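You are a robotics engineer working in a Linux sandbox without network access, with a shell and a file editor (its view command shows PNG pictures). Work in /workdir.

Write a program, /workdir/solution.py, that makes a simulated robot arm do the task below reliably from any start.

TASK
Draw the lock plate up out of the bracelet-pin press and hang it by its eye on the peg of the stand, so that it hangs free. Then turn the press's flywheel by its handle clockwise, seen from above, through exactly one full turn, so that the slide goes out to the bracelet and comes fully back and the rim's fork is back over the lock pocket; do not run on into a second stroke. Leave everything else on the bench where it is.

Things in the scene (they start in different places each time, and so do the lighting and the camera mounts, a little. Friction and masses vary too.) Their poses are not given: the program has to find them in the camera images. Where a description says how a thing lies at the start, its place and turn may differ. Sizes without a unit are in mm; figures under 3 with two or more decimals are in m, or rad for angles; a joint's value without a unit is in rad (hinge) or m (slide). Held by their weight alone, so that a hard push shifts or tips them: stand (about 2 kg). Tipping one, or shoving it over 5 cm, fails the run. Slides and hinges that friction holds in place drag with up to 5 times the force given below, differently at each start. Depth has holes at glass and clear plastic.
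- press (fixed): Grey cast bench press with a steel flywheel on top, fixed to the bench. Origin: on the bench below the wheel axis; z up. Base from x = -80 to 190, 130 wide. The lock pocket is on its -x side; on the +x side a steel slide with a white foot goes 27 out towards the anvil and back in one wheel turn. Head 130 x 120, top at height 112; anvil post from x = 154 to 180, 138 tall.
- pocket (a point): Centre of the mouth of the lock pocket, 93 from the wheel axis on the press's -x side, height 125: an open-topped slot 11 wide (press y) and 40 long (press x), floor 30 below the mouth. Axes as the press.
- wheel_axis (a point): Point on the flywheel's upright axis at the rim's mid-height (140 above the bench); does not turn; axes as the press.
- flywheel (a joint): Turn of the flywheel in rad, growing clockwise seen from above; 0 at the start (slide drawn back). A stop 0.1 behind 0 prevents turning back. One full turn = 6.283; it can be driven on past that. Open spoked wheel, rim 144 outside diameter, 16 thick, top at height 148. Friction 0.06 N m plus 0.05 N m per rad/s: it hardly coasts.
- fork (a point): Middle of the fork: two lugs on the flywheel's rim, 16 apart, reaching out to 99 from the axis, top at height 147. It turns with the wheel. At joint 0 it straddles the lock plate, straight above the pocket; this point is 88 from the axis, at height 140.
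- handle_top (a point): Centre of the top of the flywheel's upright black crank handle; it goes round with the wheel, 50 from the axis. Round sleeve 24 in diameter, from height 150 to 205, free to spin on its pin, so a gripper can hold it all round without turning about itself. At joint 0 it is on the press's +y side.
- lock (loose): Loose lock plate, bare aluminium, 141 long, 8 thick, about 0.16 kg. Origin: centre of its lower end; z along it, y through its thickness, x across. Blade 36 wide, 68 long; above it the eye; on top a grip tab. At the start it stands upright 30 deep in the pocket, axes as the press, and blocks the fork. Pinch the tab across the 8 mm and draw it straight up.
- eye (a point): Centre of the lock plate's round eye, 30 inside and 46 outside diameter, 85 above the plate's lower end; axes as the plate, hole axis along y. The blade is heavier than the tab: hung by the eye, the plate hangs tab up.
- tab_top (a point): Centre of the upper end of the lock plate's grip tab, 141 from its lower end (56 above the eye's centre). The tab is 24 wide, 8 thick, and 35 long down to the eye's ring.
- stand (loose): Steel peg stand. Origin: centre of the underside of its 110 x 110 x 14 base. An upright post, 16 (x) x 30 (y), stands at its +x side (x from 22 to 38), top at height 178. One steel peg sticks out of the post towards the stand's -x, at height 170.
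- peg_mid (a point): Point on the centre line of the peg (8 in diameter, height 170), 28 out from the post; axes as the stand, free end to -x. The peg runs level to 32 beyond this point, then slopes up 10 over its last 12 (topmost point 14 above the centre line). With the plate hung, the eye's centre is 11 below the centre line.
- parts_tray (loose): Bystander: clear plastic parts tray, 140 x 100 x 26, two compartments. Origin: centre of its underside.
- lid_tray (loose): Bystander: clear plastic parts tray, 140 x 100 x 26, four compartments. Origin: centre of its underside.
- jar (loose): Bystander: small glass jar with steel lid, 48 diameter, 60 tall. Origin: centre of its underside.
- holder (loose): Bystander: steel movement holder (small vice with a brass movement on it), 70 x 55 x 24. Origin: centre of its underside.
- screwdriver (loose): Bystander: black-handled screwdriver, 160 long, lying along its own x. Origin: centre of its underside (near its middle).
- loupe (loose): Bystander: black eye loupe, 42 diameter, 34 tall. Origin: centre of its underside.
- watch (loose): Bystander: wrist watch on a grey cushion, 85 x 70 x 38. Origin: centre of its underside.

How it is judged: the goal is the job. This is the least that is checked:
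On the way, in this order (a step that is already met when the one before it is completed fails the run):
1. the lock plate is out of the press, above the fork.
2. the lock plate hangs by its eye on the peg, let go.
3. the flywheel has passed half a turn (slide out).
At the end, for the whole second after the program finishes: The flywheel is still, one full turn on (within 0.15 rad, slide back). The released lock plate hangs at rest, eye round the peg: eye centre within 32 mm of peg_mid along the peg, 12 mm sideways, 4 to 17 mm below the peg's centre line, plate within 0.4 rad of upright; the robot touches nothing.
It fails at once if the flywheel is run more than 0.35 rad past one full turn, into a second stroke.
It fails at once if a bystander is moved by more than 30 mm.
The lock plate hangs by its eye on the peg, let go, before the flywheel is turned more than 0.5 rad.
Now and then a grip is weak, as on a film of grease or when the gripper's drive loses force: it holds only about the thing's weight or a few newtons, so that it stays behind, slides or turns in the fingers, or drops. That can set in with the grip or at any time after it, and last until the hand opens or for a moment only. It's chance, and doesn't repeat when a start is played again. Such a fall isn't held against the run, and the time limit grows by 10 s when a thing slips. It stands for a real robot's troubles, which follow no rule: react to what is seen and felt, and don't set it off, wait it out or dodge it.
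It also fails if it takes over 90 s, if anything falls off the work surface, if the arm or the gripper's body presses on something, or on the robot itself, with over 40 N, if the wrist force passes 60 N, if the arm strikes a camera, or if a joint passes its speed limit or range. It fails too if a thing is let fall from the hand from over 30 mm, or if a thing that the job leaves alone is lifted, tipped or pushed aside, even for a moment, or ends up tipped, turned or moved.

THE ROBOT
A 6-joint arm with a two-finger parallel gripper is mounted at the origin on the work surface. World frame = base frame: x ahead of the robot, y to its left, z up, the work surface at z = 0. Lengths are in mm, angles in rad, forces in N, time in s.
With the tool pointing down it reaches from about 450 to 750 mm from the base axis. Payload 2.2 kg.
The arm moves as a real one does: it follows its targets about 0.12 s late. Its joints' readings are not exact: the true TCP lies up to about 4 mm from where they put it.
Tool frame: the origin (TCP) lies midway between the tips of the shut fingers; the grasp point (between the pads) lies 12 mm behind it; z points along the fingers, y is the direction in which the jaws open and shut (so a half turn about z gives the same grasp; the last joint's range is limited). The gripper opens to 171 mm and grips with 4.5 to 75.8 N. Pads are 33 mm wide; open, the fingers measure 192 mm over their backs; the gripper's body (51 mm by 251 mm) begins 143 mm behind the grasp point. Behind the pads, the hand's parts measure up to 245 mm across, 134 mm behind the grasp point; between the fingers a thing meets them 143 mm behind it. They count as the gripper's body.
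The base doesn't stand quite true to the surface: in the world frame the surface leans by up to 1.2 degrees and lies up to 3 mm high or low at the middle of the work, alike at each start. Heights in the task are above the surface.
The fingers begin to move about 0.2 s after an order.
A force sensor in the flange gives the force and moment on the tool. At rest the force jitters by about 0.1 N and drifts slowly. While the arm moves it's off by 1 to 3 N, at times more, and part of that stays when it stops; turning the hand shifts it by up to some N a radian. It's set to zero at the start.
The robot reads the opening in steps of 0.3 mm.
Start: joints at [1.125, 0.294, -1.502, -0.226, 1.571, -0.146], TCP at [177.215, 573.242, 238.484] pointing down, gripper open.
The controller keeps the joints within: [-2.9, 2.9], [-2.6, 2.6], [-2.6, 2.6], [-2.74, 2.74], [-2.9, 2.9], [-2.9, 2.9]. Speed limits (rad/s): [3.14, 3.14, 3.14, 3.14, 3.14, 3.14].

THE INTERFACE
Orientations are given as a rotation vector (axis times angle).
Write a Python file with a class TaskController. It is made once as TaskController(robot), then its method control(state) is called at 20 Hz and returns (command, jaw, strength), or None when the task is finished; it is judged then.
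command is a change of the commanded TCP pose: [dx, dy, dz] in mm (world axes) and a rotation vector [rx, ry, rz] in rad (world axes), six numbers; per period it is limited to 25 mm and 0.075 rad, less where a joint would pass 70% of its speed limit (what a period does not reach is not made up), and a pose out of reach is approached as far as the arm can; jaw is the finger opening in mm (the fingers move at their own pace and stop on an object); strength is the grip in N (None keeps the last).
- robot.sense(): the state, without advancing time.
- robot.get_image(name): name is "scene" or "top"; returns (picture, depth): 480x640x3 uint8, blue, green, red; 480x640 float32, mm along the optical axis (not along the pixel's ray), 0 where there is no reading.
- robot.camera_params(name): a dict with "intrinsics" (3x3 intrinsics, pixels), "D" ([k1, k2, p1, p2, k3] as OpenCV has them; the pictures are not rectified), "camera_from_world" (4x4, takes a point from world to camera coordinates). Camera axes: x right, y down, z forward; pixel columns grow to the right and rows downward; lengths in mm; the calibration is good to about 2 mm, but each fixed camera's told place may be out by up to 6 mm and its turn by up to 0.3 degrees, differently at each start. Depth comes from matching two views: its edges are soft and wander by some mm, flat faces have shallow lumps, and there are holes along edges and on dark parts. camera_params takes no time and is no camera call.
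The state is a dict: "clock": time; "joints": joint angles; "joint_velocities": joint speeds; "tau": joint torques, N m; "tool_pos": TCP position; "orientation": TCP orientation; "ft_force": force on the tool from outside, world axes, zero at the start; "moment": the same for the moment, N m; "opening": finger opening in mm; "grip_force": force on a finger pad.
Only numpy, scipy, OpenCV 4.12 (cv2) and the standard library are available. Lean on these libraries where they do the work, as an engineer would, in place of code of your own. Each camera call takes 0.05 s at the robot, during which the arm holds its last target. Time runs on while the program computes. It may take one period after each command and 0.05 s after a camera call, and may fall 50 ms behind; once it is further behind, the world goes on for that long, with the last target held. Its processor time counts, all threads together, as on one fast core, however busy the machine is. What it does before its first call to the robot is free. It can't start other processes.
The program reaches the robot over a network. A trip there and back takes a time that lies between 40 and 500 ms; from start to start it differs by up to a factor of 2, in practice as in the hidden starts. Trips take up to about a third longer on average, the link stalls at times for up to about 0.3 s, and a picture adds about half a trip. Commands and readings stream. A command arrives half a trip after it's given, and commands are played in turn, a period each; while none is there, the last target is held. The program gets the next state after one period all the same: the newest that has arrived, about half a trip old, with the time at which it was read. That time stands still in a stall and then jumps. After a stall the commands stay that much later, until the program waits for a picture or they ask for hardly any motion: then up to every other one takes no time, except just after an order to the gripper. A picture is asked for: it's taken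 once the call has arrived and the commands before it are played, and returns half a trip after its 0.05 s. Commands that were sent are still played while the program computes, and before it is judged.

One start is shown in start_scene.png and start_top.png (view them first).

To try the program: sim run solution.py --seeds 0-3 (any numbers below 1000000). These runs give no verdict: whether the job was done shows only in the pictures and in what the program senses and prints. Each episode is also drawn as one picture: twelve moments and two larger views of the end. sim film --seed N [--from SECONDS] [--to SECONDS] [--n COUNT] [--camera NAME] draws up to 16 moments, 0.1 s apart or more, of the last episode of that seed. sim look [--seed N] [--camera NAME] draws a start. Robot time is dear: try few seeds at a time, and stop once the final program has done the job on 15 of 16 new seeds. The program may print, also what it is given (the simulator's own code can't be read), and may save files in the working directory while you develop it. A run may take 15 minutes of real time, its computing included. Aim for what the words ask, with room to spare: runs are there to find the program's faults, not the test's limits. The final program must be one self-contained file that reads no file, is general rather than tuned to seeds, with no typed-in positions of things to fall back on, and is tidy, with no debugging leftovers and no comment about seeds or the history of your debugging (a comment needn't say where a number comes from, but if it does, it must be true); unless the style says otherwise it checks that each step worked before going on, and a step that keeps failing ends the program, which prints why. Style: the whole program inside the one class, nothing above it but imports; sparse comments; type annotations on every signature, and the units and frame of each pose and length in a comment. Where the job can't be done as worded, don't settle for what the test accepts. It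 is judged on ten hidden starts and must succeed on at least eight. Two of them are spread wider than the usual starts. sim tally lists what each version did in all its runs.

View /workdir/start_scene.png

View /workdir/start_top.png

```bash
cd /workdir; ls -la; sim --help; sim run --help; nproc; python3 -V
```

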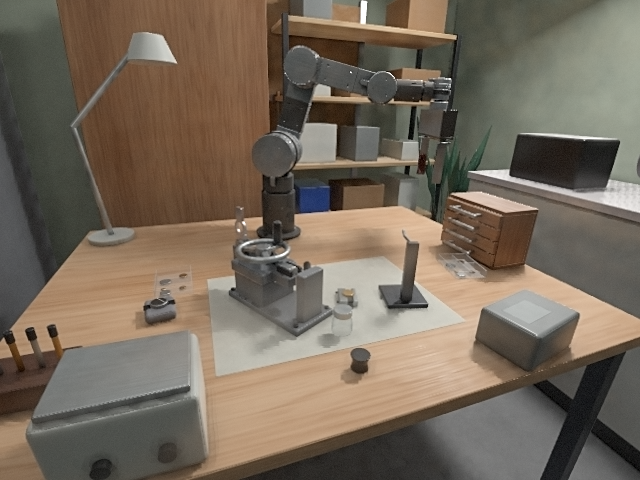

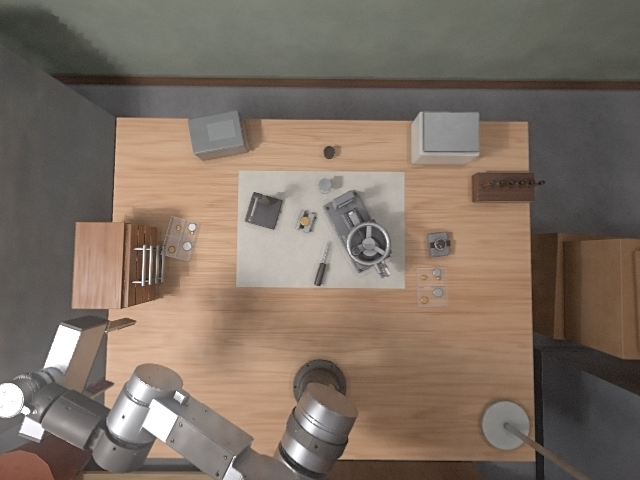

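```text
total 800
drwxr-xr-x  3 agent agent   4096 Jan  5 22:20 .
drwxr-xr-x 23 root  root    4096 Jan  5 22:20 ..
drwxr-xr-x  2 agent agent   4096 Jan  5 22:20 pics
-rw-r--r--  1 agent agent 417956 Jan  1  1970 start_scene.png
-rw-r--r--  1 agent agent 381893 Jan  1  1970 start_top.png
usage: sim [-h] {run,look,film,tally} ...

positional arguments:
  {run,look,film,tally}

options:
  -h, --help            show this help message and exit
usage: sim run [-h] [--seeds SEEDS] [--film] program

positional arguments:
  program

options:
  -h, --help     show this help message and exit
  --seeds SEEDS
  --film
4
Python 3.13.15
```

```bash
cd /workdir; mkdir -p data; cat > cap.py <<'E'
import numpy as np, pickle, os, time
class TaskController:
    def __init__(s, robot):
        s.r=robot
    def control(s, st):
        d={'st':st}
        for n in ('top','scene'):
            d[n+'_p']=s.r.camera_params(n)
            d[n]=[s.r.get_image(n) for _ in range(3)]
        print(st, s.r.sense()['clock'])
        k=len(os.listdir('/workdir/data'))
        pickle.dump(d,open('/workdir/data/c%03d.pkl'%k,'wb'))
        print(k)
        return None
E
time sim run cap.py --seeds 0-0; ls data pics; sim look --help; sim film --help
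```

```text
seed 0: ran (2.3 s)
  peaks (forces smoothed over 0.04 s; joint_speed as a share of its limit): {'wrist_N': 0.3, 'joint_speed': 0.0}
  printed:
    {'clock': 0.0, 'joints': array([ 1.12478268,  0.30211437, -1.51236528, -0.22031274,  1.57093738,
           -0.14630894]), 'joint_velocities': array([-0.00329726,  0.00471941, -0.00639587,  0.00395423, -0.00263187,
            0.00011631]), 'tau': array([-3.17921193e-01, -4.33509487e+01,  2.76734933e+01, -6.34647662e+00,
           -5.96240712e-02,  7.18101424e-03]), 'tool_pos': array([174.3998619 , 567.56920031, 227.65711021]), 'orientation': array([ 2.51931822,  1.85835503, -0.03239549]), 'ft_force': array([0., 0., 0.]), 'moment': array([-8.65814297e-05, -1.21822838e-03,  7.36919014e-04]), 'grip_force': 0.0, 'opening': 171.533} 0.9583
    0
1 run
data:
c000.pkl

pics:
usage: sim look [-h] [--seed SEED] [--camera CAMERA]

options:
  -h, --help       show this help message and exit
  --seed SEED
  --camera CAMERA
usage: sim film [-h] [--seed SEED] [--from START] [--to STOP] [--n N]
                [--camera CAMERA]

options:
  -h, --help       show this help message and exit
  --seed SEED
  --from START
  --to STOP
  --n N
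  --camera CAMERA

real	0m4.354s
user	0m0.028s
sys	0m0.004s
```

```bash
cd /workdir; sim run cap.py --seeds 1-11 | grep -v '^ \{8,\}' | grep seed; cat > v.py <<'E'
import pickle,numpy as np,cv2,sys
np.set_printoptions(suppress=True,precision=4)
d=pickle.load(open('data/c000.pkl','rb'))
print(d['top_p'],d['scene_p'])
for n in('top','scene'):print(np.linalg.inv(d[n+'_p']['camera_from_world']))
for n in('top','scene'):
  ims=[pickle.load(open('data/c%03d.pkl'%i,'rb'))[n][0][0] for i in range(12)]
  cv2.imwrite('pics/all_%s.png'%n,np.vstack([np.hstack(ims[i:i+3]) for i in range(0,12,3)]))
E
python3 v.py; ls pics
```

View /workdir/pics/all_top.png

View /workdir/pics/all_scene.png

```text
seed 1: ran (2.34 s)
seed 2: ran (2.58 s)
seed 3: ran (2.35 s)
seed 4: ran (2.13 s)
seed 5: ran (2.42 s)
seed 6: ran (2.28 s)
seed 7: ran (2.2 s)
seed 8: ran (2.16 s)
seed 9: ran (2.14 s)
seed 10: ran (2.1 s)
seed 11: ran (2.4 s)
{'intrinsics': array([[361.0355,   0.    , 324.7566],
       [  0.    , 361.0355, 233.4537],
       [  0.    ,   0.    ,   1.    ]]), 'D': array([0.0046, 0.    , 0.    , 0.    , 0.    ]), 'camera_from_world': array([[  -0.0074,   -1.    ,   -0.0028,   -2.699 ],
       [  -0.9985,    0.0075,   -0.0543,  531.753 ],
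       [   0.0544,    0.0024,   -0.9985, 1268.1612],
       [   0.    ,    0.    ,    0.    ,    1.    ]])} {'intrinsics': array([[337.6635,   0.    , 318.979 ],
       [  0.    , 337.6635, 240.8823],
       [  0.    ,   0.    ,   1.    ]]), 'D': array([-0.0327,  0.    ,  0.    ,  0.    ,  0.    ]), 'camera_from_world': array([[   0.3472,    0.9378,    0.0071, -185.5409],
       [   0.3636,   -0.1276,   -0.9228,  -46.9159],
       [  -0.8644,    0.323 ,   -0.3853, 1405.4493],
       [   0.    ,    0.    ,    0.    ,    1.    ]])}
[[  -0.0074   -0.9985    0.0544  462.0021]
 [  -1.        0.0075    0.0024   -9.6764]
 [  -0.0028   -0.0543   -0.9985 1295.1687]
 [   0.        0.        0.        1.    ]]
[[   0.3472    0.3636   -0.8644 1296.3774]
 [   0.9378   -0.1276    0.323  -285.9043]
 [   0.0071   -0.9228   -0.3853  499.5784]
 [   0.        0.        0.        1.    ]]
all_scene.png
all_top.png
```

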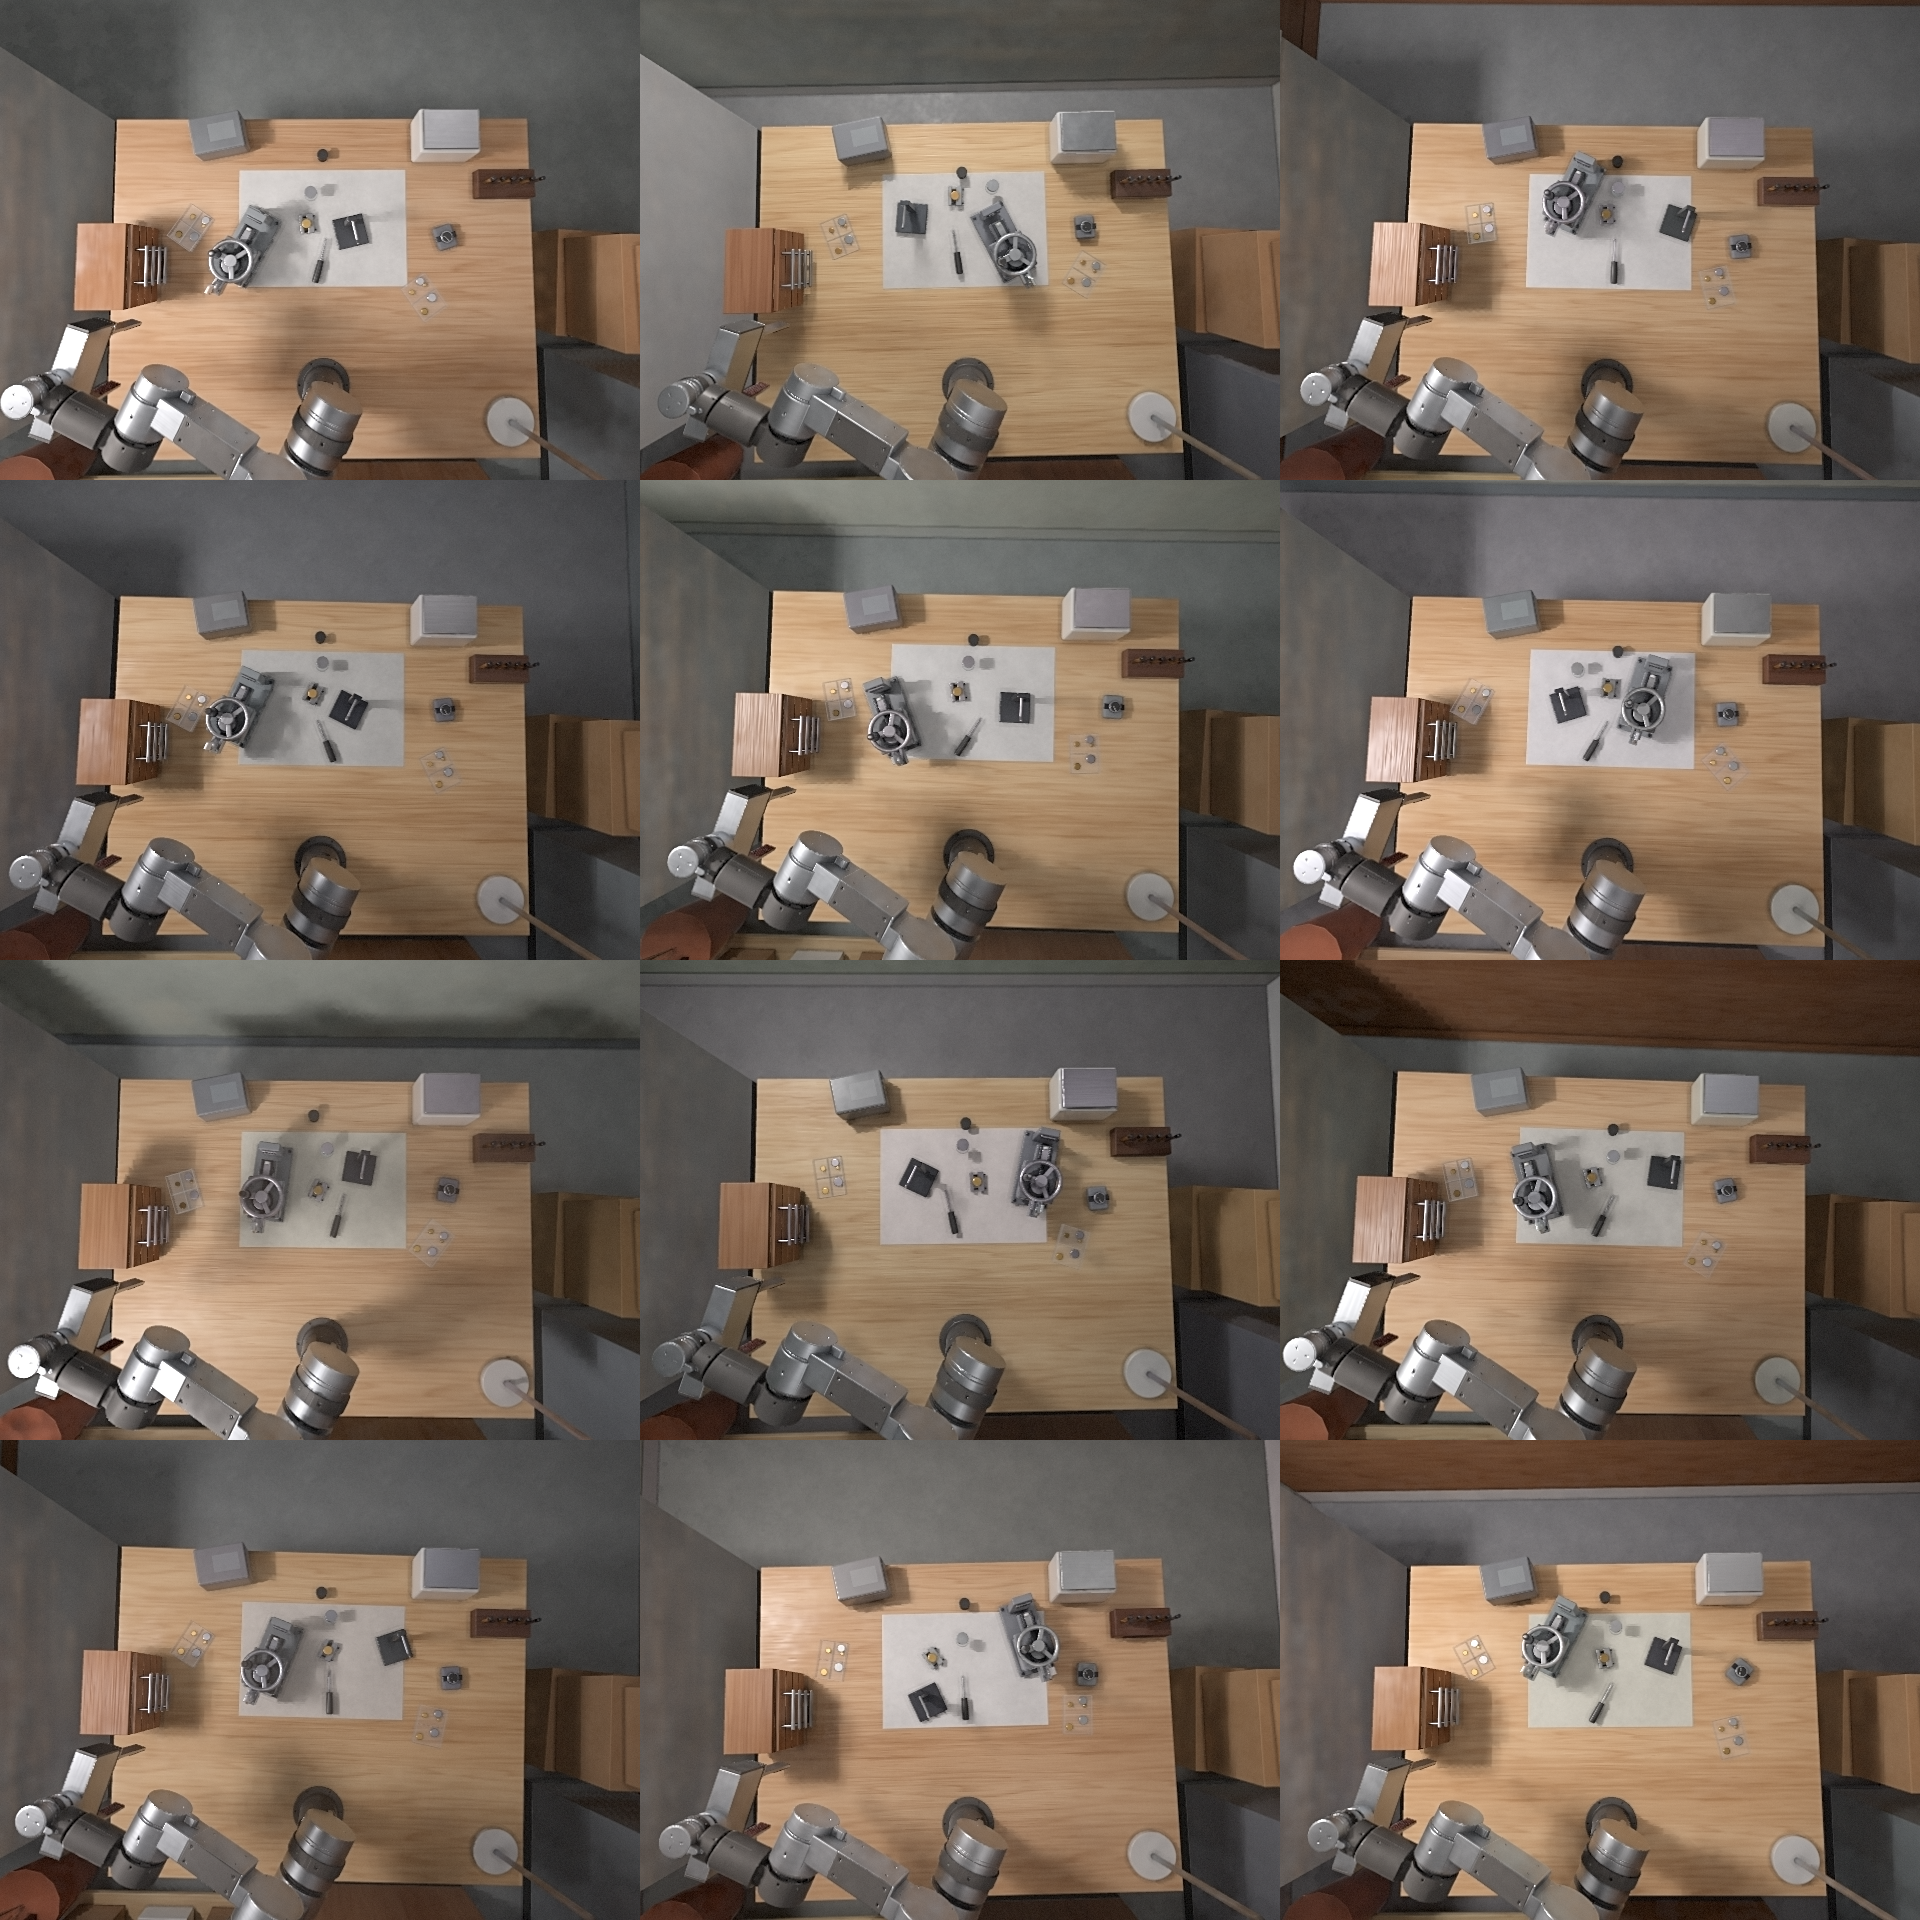

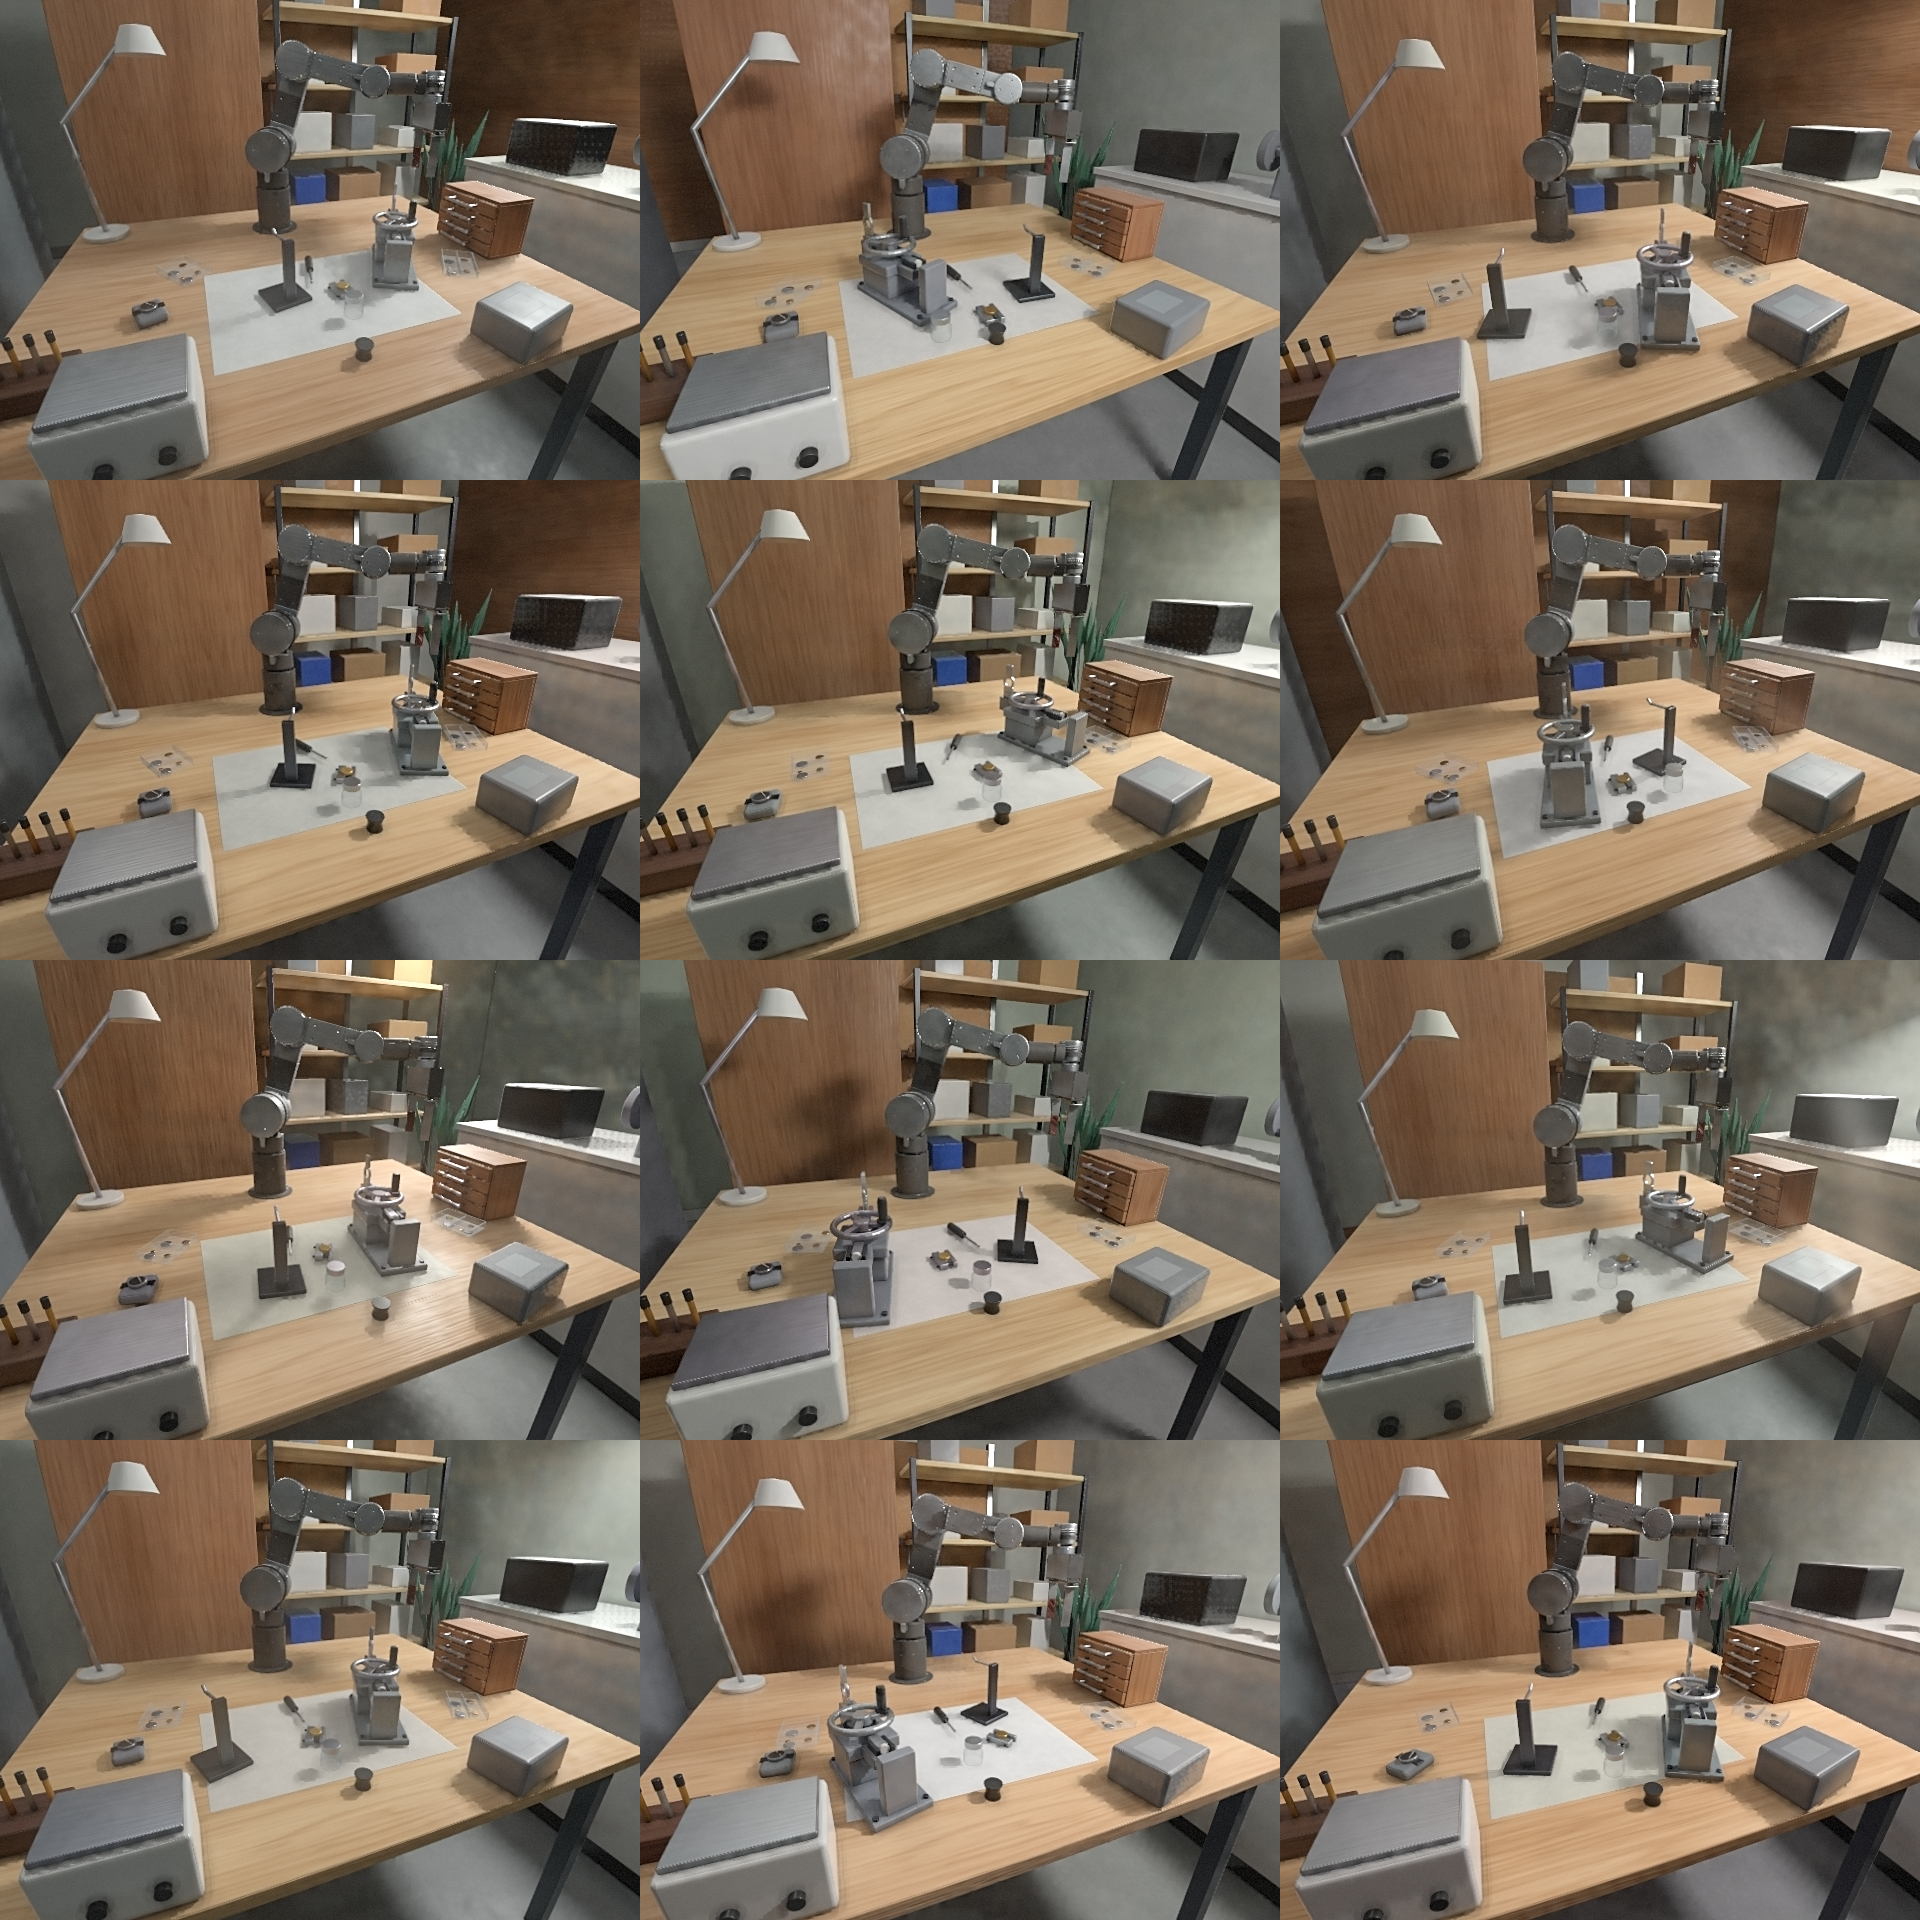

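```bash
cd /workdir; cat > lib.py <<'E'
import pickle,numpy as np,cv2,sys
np.set_printoptions(suppress=True,precision=3,linewidth=160)
def load(i): return pickle.load(open('data/c%03d.pkl'%i,'rb'))
def cloud(p,dep):
    v,u=np.mgrid[:480,:640]
    r=cv2.undistortPoints(np.stack([u,v],-1).reshape(-1,1,2).astype(np.float64),p['intrinsics'],p['D']).reshape(480,640,2)
    P=np.dstack([r,np.ones((480,640))])*dep[...,None]
    T=np.linalg.inv(p['camera_from_world'])
    return P@T[:3,:3].T+T[:3,3]
E
cat > v.py <<'E'
from lib import *
rows=[]
for i in (0,1):
  d=load(i)
  for n,(x,y) in (('top',(195,170)),('scene',(210,180))):
    im,dep=d[n][0]
    P=cloud(d[n+'_p'],dep)
    h=cv2.applyColorMap(np.clip((P[...,2]+15),0,255).astype(np.uint8),cv2.COLORMAP_TURBO);h[dep==0]=0
    f=lambda a,m:cv2.resize(a[y:y+135,x:x+220],None,fx=4.4,fy=4.4,interpolation=m)
    rows.append(np.hstack([f(im,cv2.INTER_CUBIC),f(h,0)]))
    dd=(d[n][1][1]-dep)[y:y+135,x:x+220]; print(np.percentile(abs(dd),[50,90,99]), np.std(d[n][1][0].astype(float)-im))
cv2.imwrite('pics/a.png',np.vstack(rows[:2]));cv2.imwrite('pics/b.png',np.vstack(rows[2:]))
E
python3 v.py; python3 -c "import matplotlib"
```

View /workdir/pics/a.png

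View /workdir/pics/b.png

```text
[   2.714    7.21  1249.32 ] 2.419837235743468
[   2.913   11.516 1793.139] 2.5848126332425334
[   2.743    7.224 1271.699] 2.349989345251829
[   3.046   14.158 2314.527] 2.2767587459979395
Traceback (most recent call last):
  File "<string>", line 1, in <module>
    import matplotlib
ModuleNotFoundError: No module named 'matplotlib'
```

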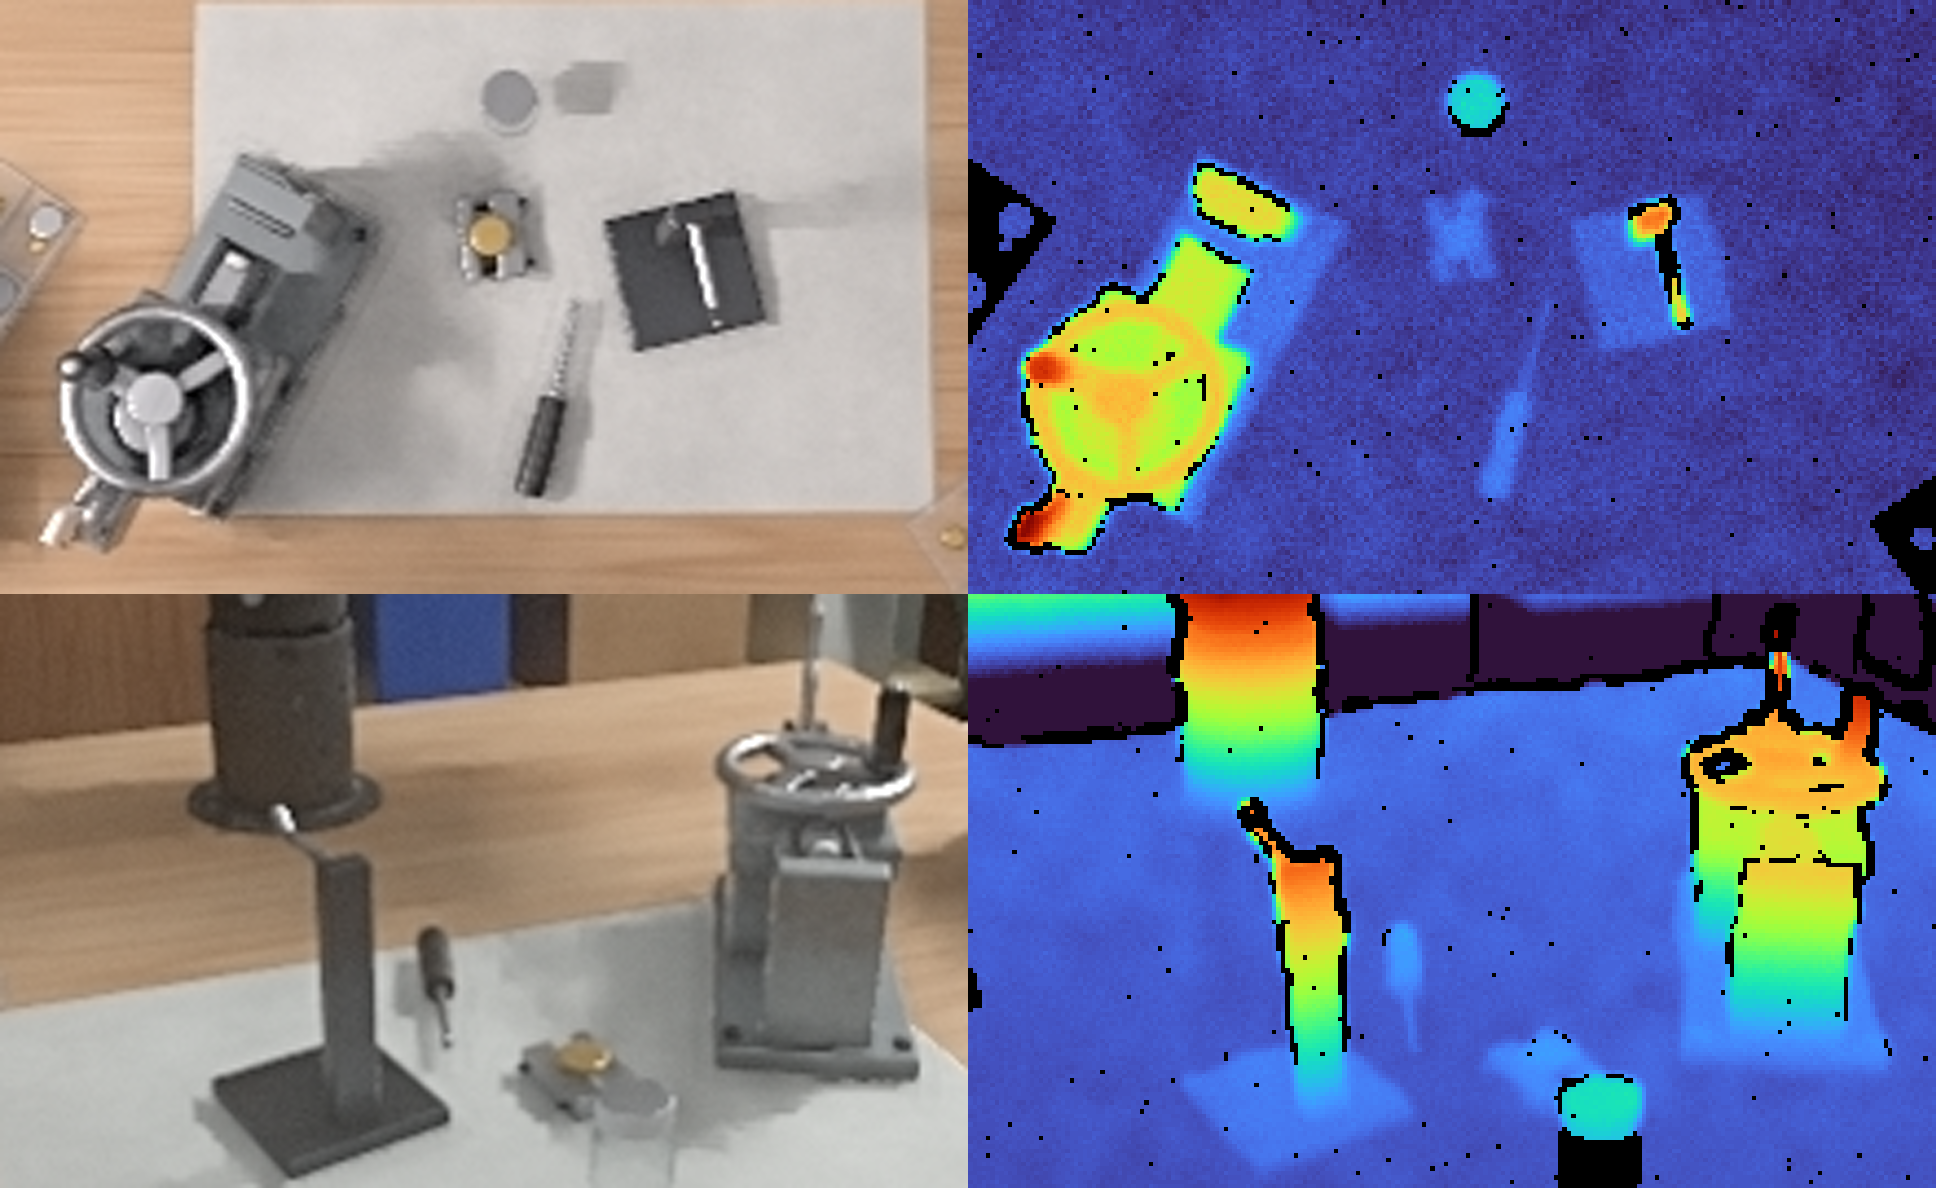

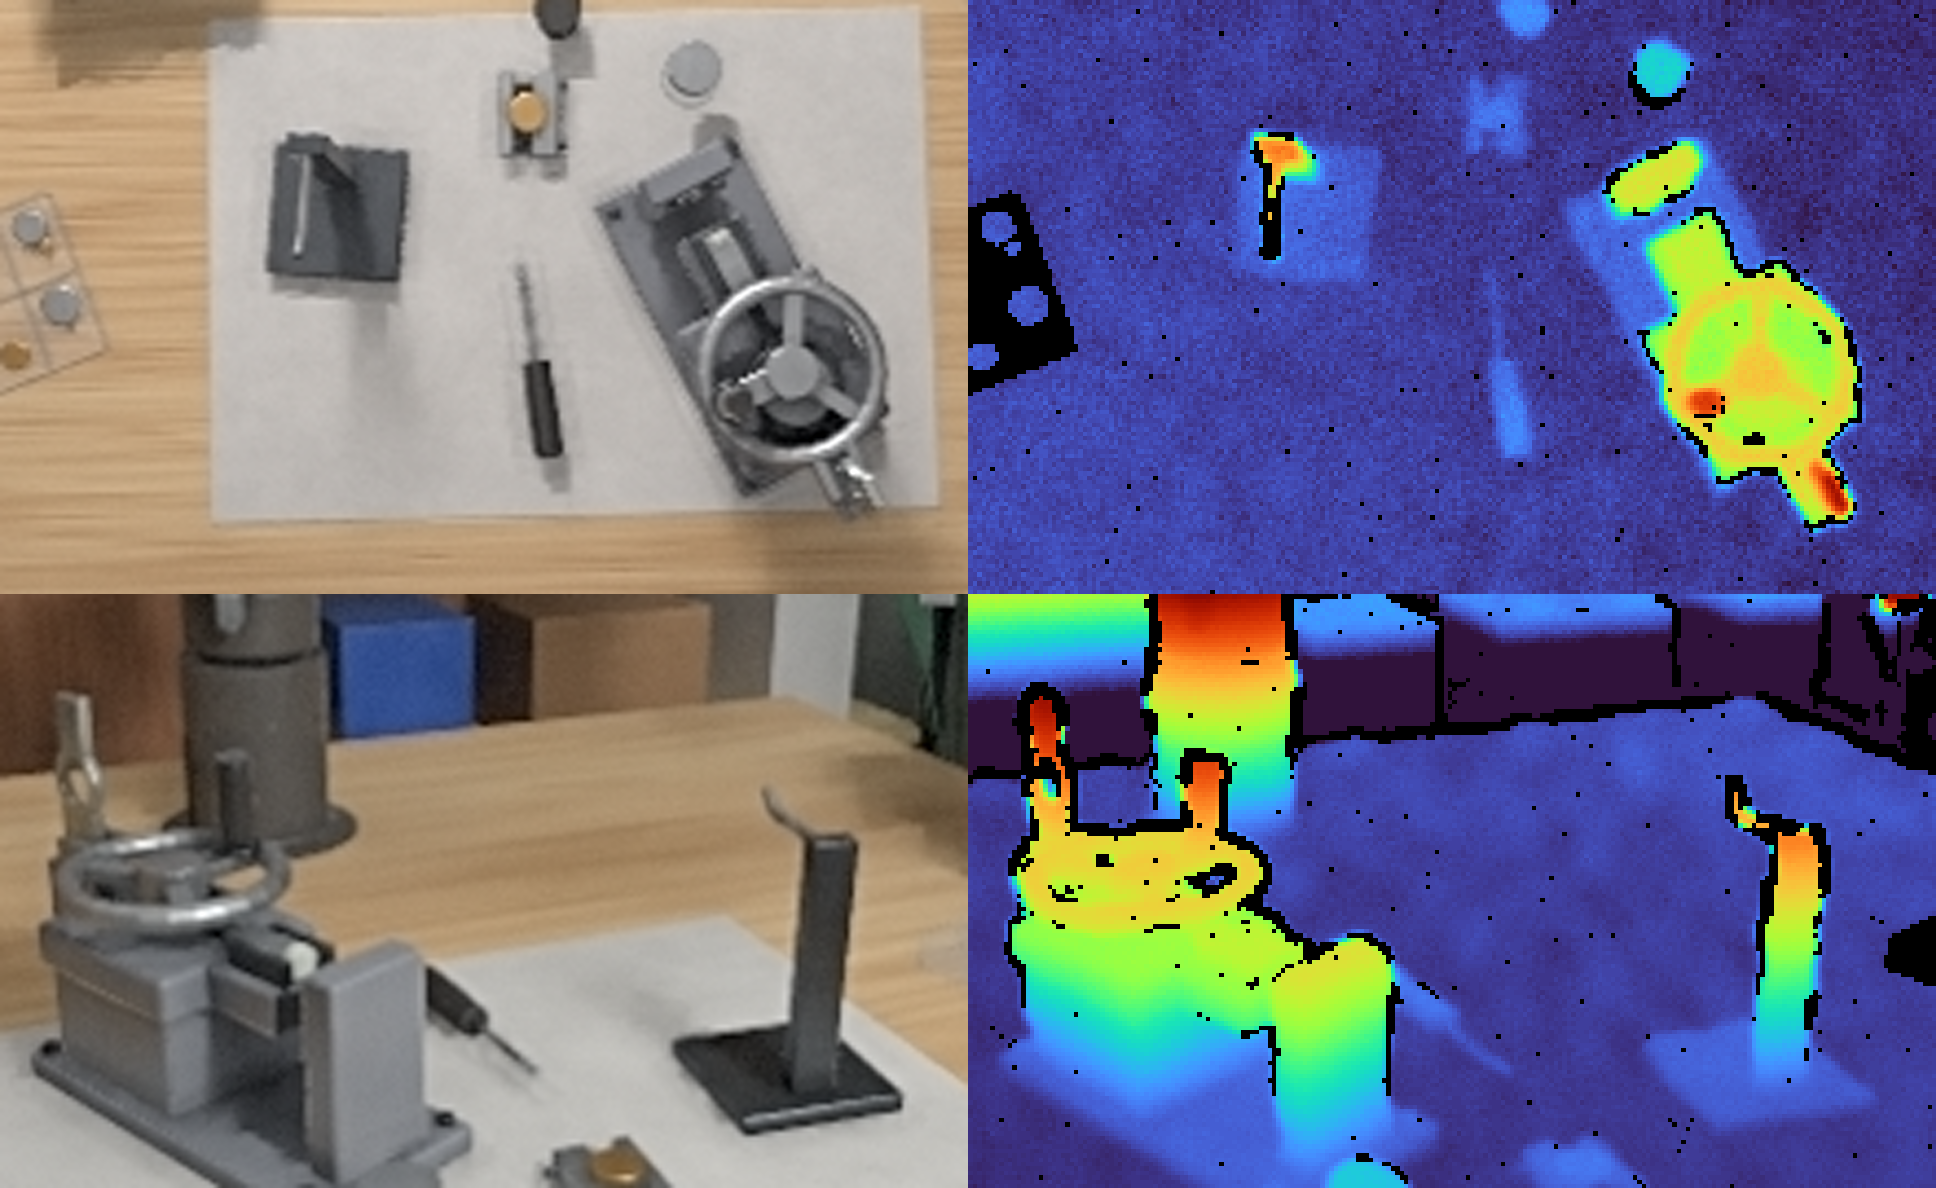

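```bash
cd /workdir; cat >> lib.py <<'E'
from scipy.optimize import least_squares
from scipy.spatial.transform import Rotation as R
import warnings; warnings.simplefilter('ignore')
def mdepth(fr):
    D=np.array([f[1] for f in fr]); n=(D>0).sum(0)
    return np.where(n>=2,D.sum(0)/np.maximum(n,1),0)
def plane(P):
    Q=P[(P[:,0]>250)&(P[:,0]<850)&(abs(P[:,1])<450)&(abs(P[:,2])<30)]
    A=np.c_[Q[:,:2]-[550,0],np.ones(len(Q))];k=np.ones(len(Q),bool)
    for t in(12,6,4,4,4):
        c=np.linalg.lstsq(A[k],Q[k,2],rcond=None)[0];k=abs(A@c-Q[:,2])<t
    return c,np.std((A@c-Q[:,2])[k])
def level(P,c):
    n=np.array([-c[0],-c[1],1]);n/=np.linalg.norm(n)
    M=R.from_rotvec(np.cross([0,0,1],n)).as_matrix()
    return (P-[550,0,c[2]])@M+[550,0,0]
def box(p,lo,hi):
    lo=np.array(lo);hi=np.array(hi);q=abs(p-(lo+hi)/2)-(hi-lo)/2
    return np.linalg.norm(np.maximum(q,0),axis=-1)+np.minimum(q.max(-1),0)
def cyl(p,x,y,r,z0,z1):
    q=np.stack([np.hypot(p[...,0]-x,p[...,1]-y)-r,abs(p[...,2]-(z0+z1)/2)-(z1-z0)/2],-1)
    return np.linalg.norm(np.maximum(q,0),axis=-1)+np.minimum(q.max(-1),0)
def press(p):
    return np.min([box(p,(-80,-65,0),(190,65,16)),box(p,(-65,-60,0),(65,60,112)),box(p,(154,-38,0),(180,38,138)),box(p,(65,-25,90),(130,25,122)),
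      np.hypot(np.hypot(p[...,0],p[...,1])-64,p[...,2]-140)-8,cyl(p,0,50,12,150,205),cyl(p,0,0,18,112,150),box(p,(-108,-4,95),(-78,4,236)),box(p,(-118,-14,90),(-65,14,125))],0)
def stand(p):
    return np.min([box(p,(-55,-55,0),(55,55,14)),box(p,(22,-15,0),(38,15,178)),box(p,(-50,-4,166),(22,4,174))],0)
def loc(P,x):
    return (P-[x[0],x[1],0])@R.from_rotvec([0,0,x[2]]).as_matrix()
def fit(f,P,x):
    return least_squares(lambda x:f(loc(P,x)),x,loss='cauchy',f_scale=3,x_scale=[1,1,.01],diff_step=None)
E
cat > v.py <<'E'
from lib import *
pr=[(230,262),(375,255),(283,200),(228,240),(248,252),(363,230),(262,237),(401,221),(254,236),(261,231),(397,205),(264,207)]
stn=[(351,231),(272,217),(398,222),(348,228),(375,227),(288,225),(359,207),(278,218),(384,212),(394,207),(288,262),(383,215)]
al={'top':[],'scene':[]};out=[]
for i in range(12):
  d=load(i);o={}
  for n in('top','scene'):
    dep=mdepth(d[n]);C=cloud(d[n+'_p'],dep);P=C[dep>0];c,s=plane(P);P=level(P,c)
    if n=='top':
        g=lambda u:np.median(C[u[1]-3:u[1]+4,u[0]-3:u[0]+4][dep[u[1]-3:u[1]+4,u[0]-3:u[0]+4]>0],0)[:2]
        a=g(pr[i]);b=g(stn[i])
    Q=P[(np.linalg.norm(P[:,:2]-a,axis=1)<200)&(P[:,2]>68)&(P[:,2]<260)]
    r=min((fit(press,Q,[*a,y]) for y in(-.4,0,.4)),key=lambda r:r.cost)
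    Q=P[(np.linalg.norm(P[:,:2]-b,axis=1)<90)&(P[:,2]>8)&(P[:,2]<260)]
    r2=min((fit(stand,Q,[*b,y]) for y in(-.4,0,.4)),key=lambda r:r.cost)
    print(i,n[:3],c*[57.3,57.3,1],round(s,1),r.x,r2.x);o[n]=np.r_[r.x,r2.x]
    L=loc(P,r.x);al[n].append(L[(abs(L[:,0]-35)<175)&(abs(L[:,1])<90)&(L[:,2]>6)&(L[:,2]<250)])
  print('    diff',o['top']-o['scene'])
ims=[]
for n in al:
  L=np.vstack(al[n]);row=[]
  for a,b,oa,ob in((0,1,140,130),(0,2,140,5),(1,2,175,5)):
    H=np.histogram2d(L[:,b]+ob,L[:,a]+oa,bins=(260,350),range=((0,260),(0,350)))[0][::-1]
    im=cv2.resize(cv2.cvtColor(np.clip(H*60,0,255).astype(np.uint8),8),None,fx=2,fy=2,interpolation=0)
    for k in range(-200,300,50):
        cv2.line(im,((k+oa)*2,0),((k+oa)*2,520),(0,90,0 if k else 200));cv2.line(im,(0,520-(k+ob)*2),(700,520-(k+ob)*2),(0,90,0 if k else 200))
    row.append(im)
  ims.append(np.hstack(row))
cv2.imwrite('pics/a.png',np.vstack(ims))
E
python3 v.py
```

View /workdir/pics/a.png

```text
0 top [-0.48   0.395  0.273] 1.8 [438.818 296.383  -0.471] [538.546 -97.453   0.273]
0 sce [-0.821  0.554  8.901] 1.2 [432.66  294.332  -0.488] [529.571 -96.825   0.228]
    diff [ 6.158  2.051  0.016  8.974 -0.628  0.045]
1 top [-0.556  0.594 -1.652] 1.8 [ 447.815 -152.092    0.441] [590.766 204.683  -0.128]
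1 sce [-0.489  0.518 -3.075] 1.3 [ 449.611 -159.172    0.455] [592.275 194.38   -0.069]
    diff [-1.796  7.079 -0.014 -1.509 10.303 -0.059]
2 top [-0.563  0.221 -1.496] 1.8 [628.818 153.132  -0.418] [ 578.541 -251.083   -0.283]
2 sce [-0.766  0.387  6.295] 1.3 [628.042 153.783  -0.411] [ 579.756 -250.124   -0.346]
    diff [ 0.776 -0.652 -0.007 -1.216 -0.959  0.063]
3 top [-0.265  0.308  1.894] 1.8 [503.812 311.051  -0.373] [551.606 -93.185  -0.458]
3 sce [-0.637  0.658 -0.357] 1.3 [494.189 314.662  -0.407] [539.549 -92.309  -0.465]
    diff [ 9.624 -3.611  0.034 12.057 -0.876  0.007]
4 top [-0.439  0.085  2.874] 1.8 [439.917 264.932   0.392] [ 533.83  -156.614   -0.063]
4 sce [-0.53   0.24  -1.003] 1.2 [436.164 268.106   0.397] [ 532.301 -151.736   -0.015]
    diff [ 3.753 -3.174 -0.005  1.529 -4.879 -0.048]
5 top [-0.231  0.215 -3.175] 1.8 [ 536.708 -104.36    -0.275] [556.983 156.425   0.32 ]
5 sce [-0.798  0.362  3.668] 1.3 [ 534.752 -100.031   -0.284] [553.755 158.352   0.349]
    diff [ 1.956 -4.329  0.009  3.228 -1.927 -0.029]
6 top [-0.375  0.028  5.95 ] 1.8 [511.874 196.718  -0.113] [ 626.006 -129.273   -0.165]
6 sce [-0.474  0.315  3.492] 1.3 [516.496 197.372  -0.113] [ 628.975 -126.352   -0.165]
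    diff [-4.622 -0.654  0.    -2.969 -2.921 -0.   ]
7 top [-0.453  0.291 -1.262] 1.8 [ 548.225 -249.597   -0.23 ] [578.305 163.131  -0.44 ]
7 sce [-0.765  0.181  4.24 ] 1.3 [ 552.5   -251.908   -0.198] [579.943 156.091  -0.466]
    diff [-4.275  2.311 -0.033 -1.639  7.04   0.026]
8 top [-0.467  0.251  4.625] 1.8 [500.536 213.734   0.29 ] [ 605.936 -227.938   -0.101]
8 sce [-0.481  0.078 -2.967] 1.3 [504.387 216.18    0.296] [ 610.739 -225.106   -0.133]
    diff [-3.851 -2.446 -0.006 -4.803 -2.832  0.033]
9 top [-0.514  0.465 -1.188] 1.8 [502.899 199.076  -0.345] [ 605.286 -260.772    0.329]
9 sce [-0.421  0.452  2.711] 1.3 [505.68  201.121  -0.374] [ 607.133 -254.851    0.334]
    diff [-2.781 -2.045  0.029 -1.847 -5.92  -0.005]
10 top [-0.356  0.224 -0.184] 1.8 [ 614.127 -244.093    0.267] [438.099 142.946   0.398]
10 sce [-0.527  0.535  2.012] 1.3 [ 603.6   -241.038    0.284] [439.091 143.556   0.4  ]
    diff [10.527 -3.055 -0.017 -0.992 -0.61  -0.002]
11 top [-0.573  0.219  1.416] 1.8 [609.562 220.83   -0.443] [ 590.118 -195.099   -0.391]
11 sce [-0.752  0.292  0.068] 1.3 [610.825 218.419  -0.455] [ 593.039 -197.922   -0.384]
    diff [-1.262  2.41   0.012 -2.922  2.822 -0.007]
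```

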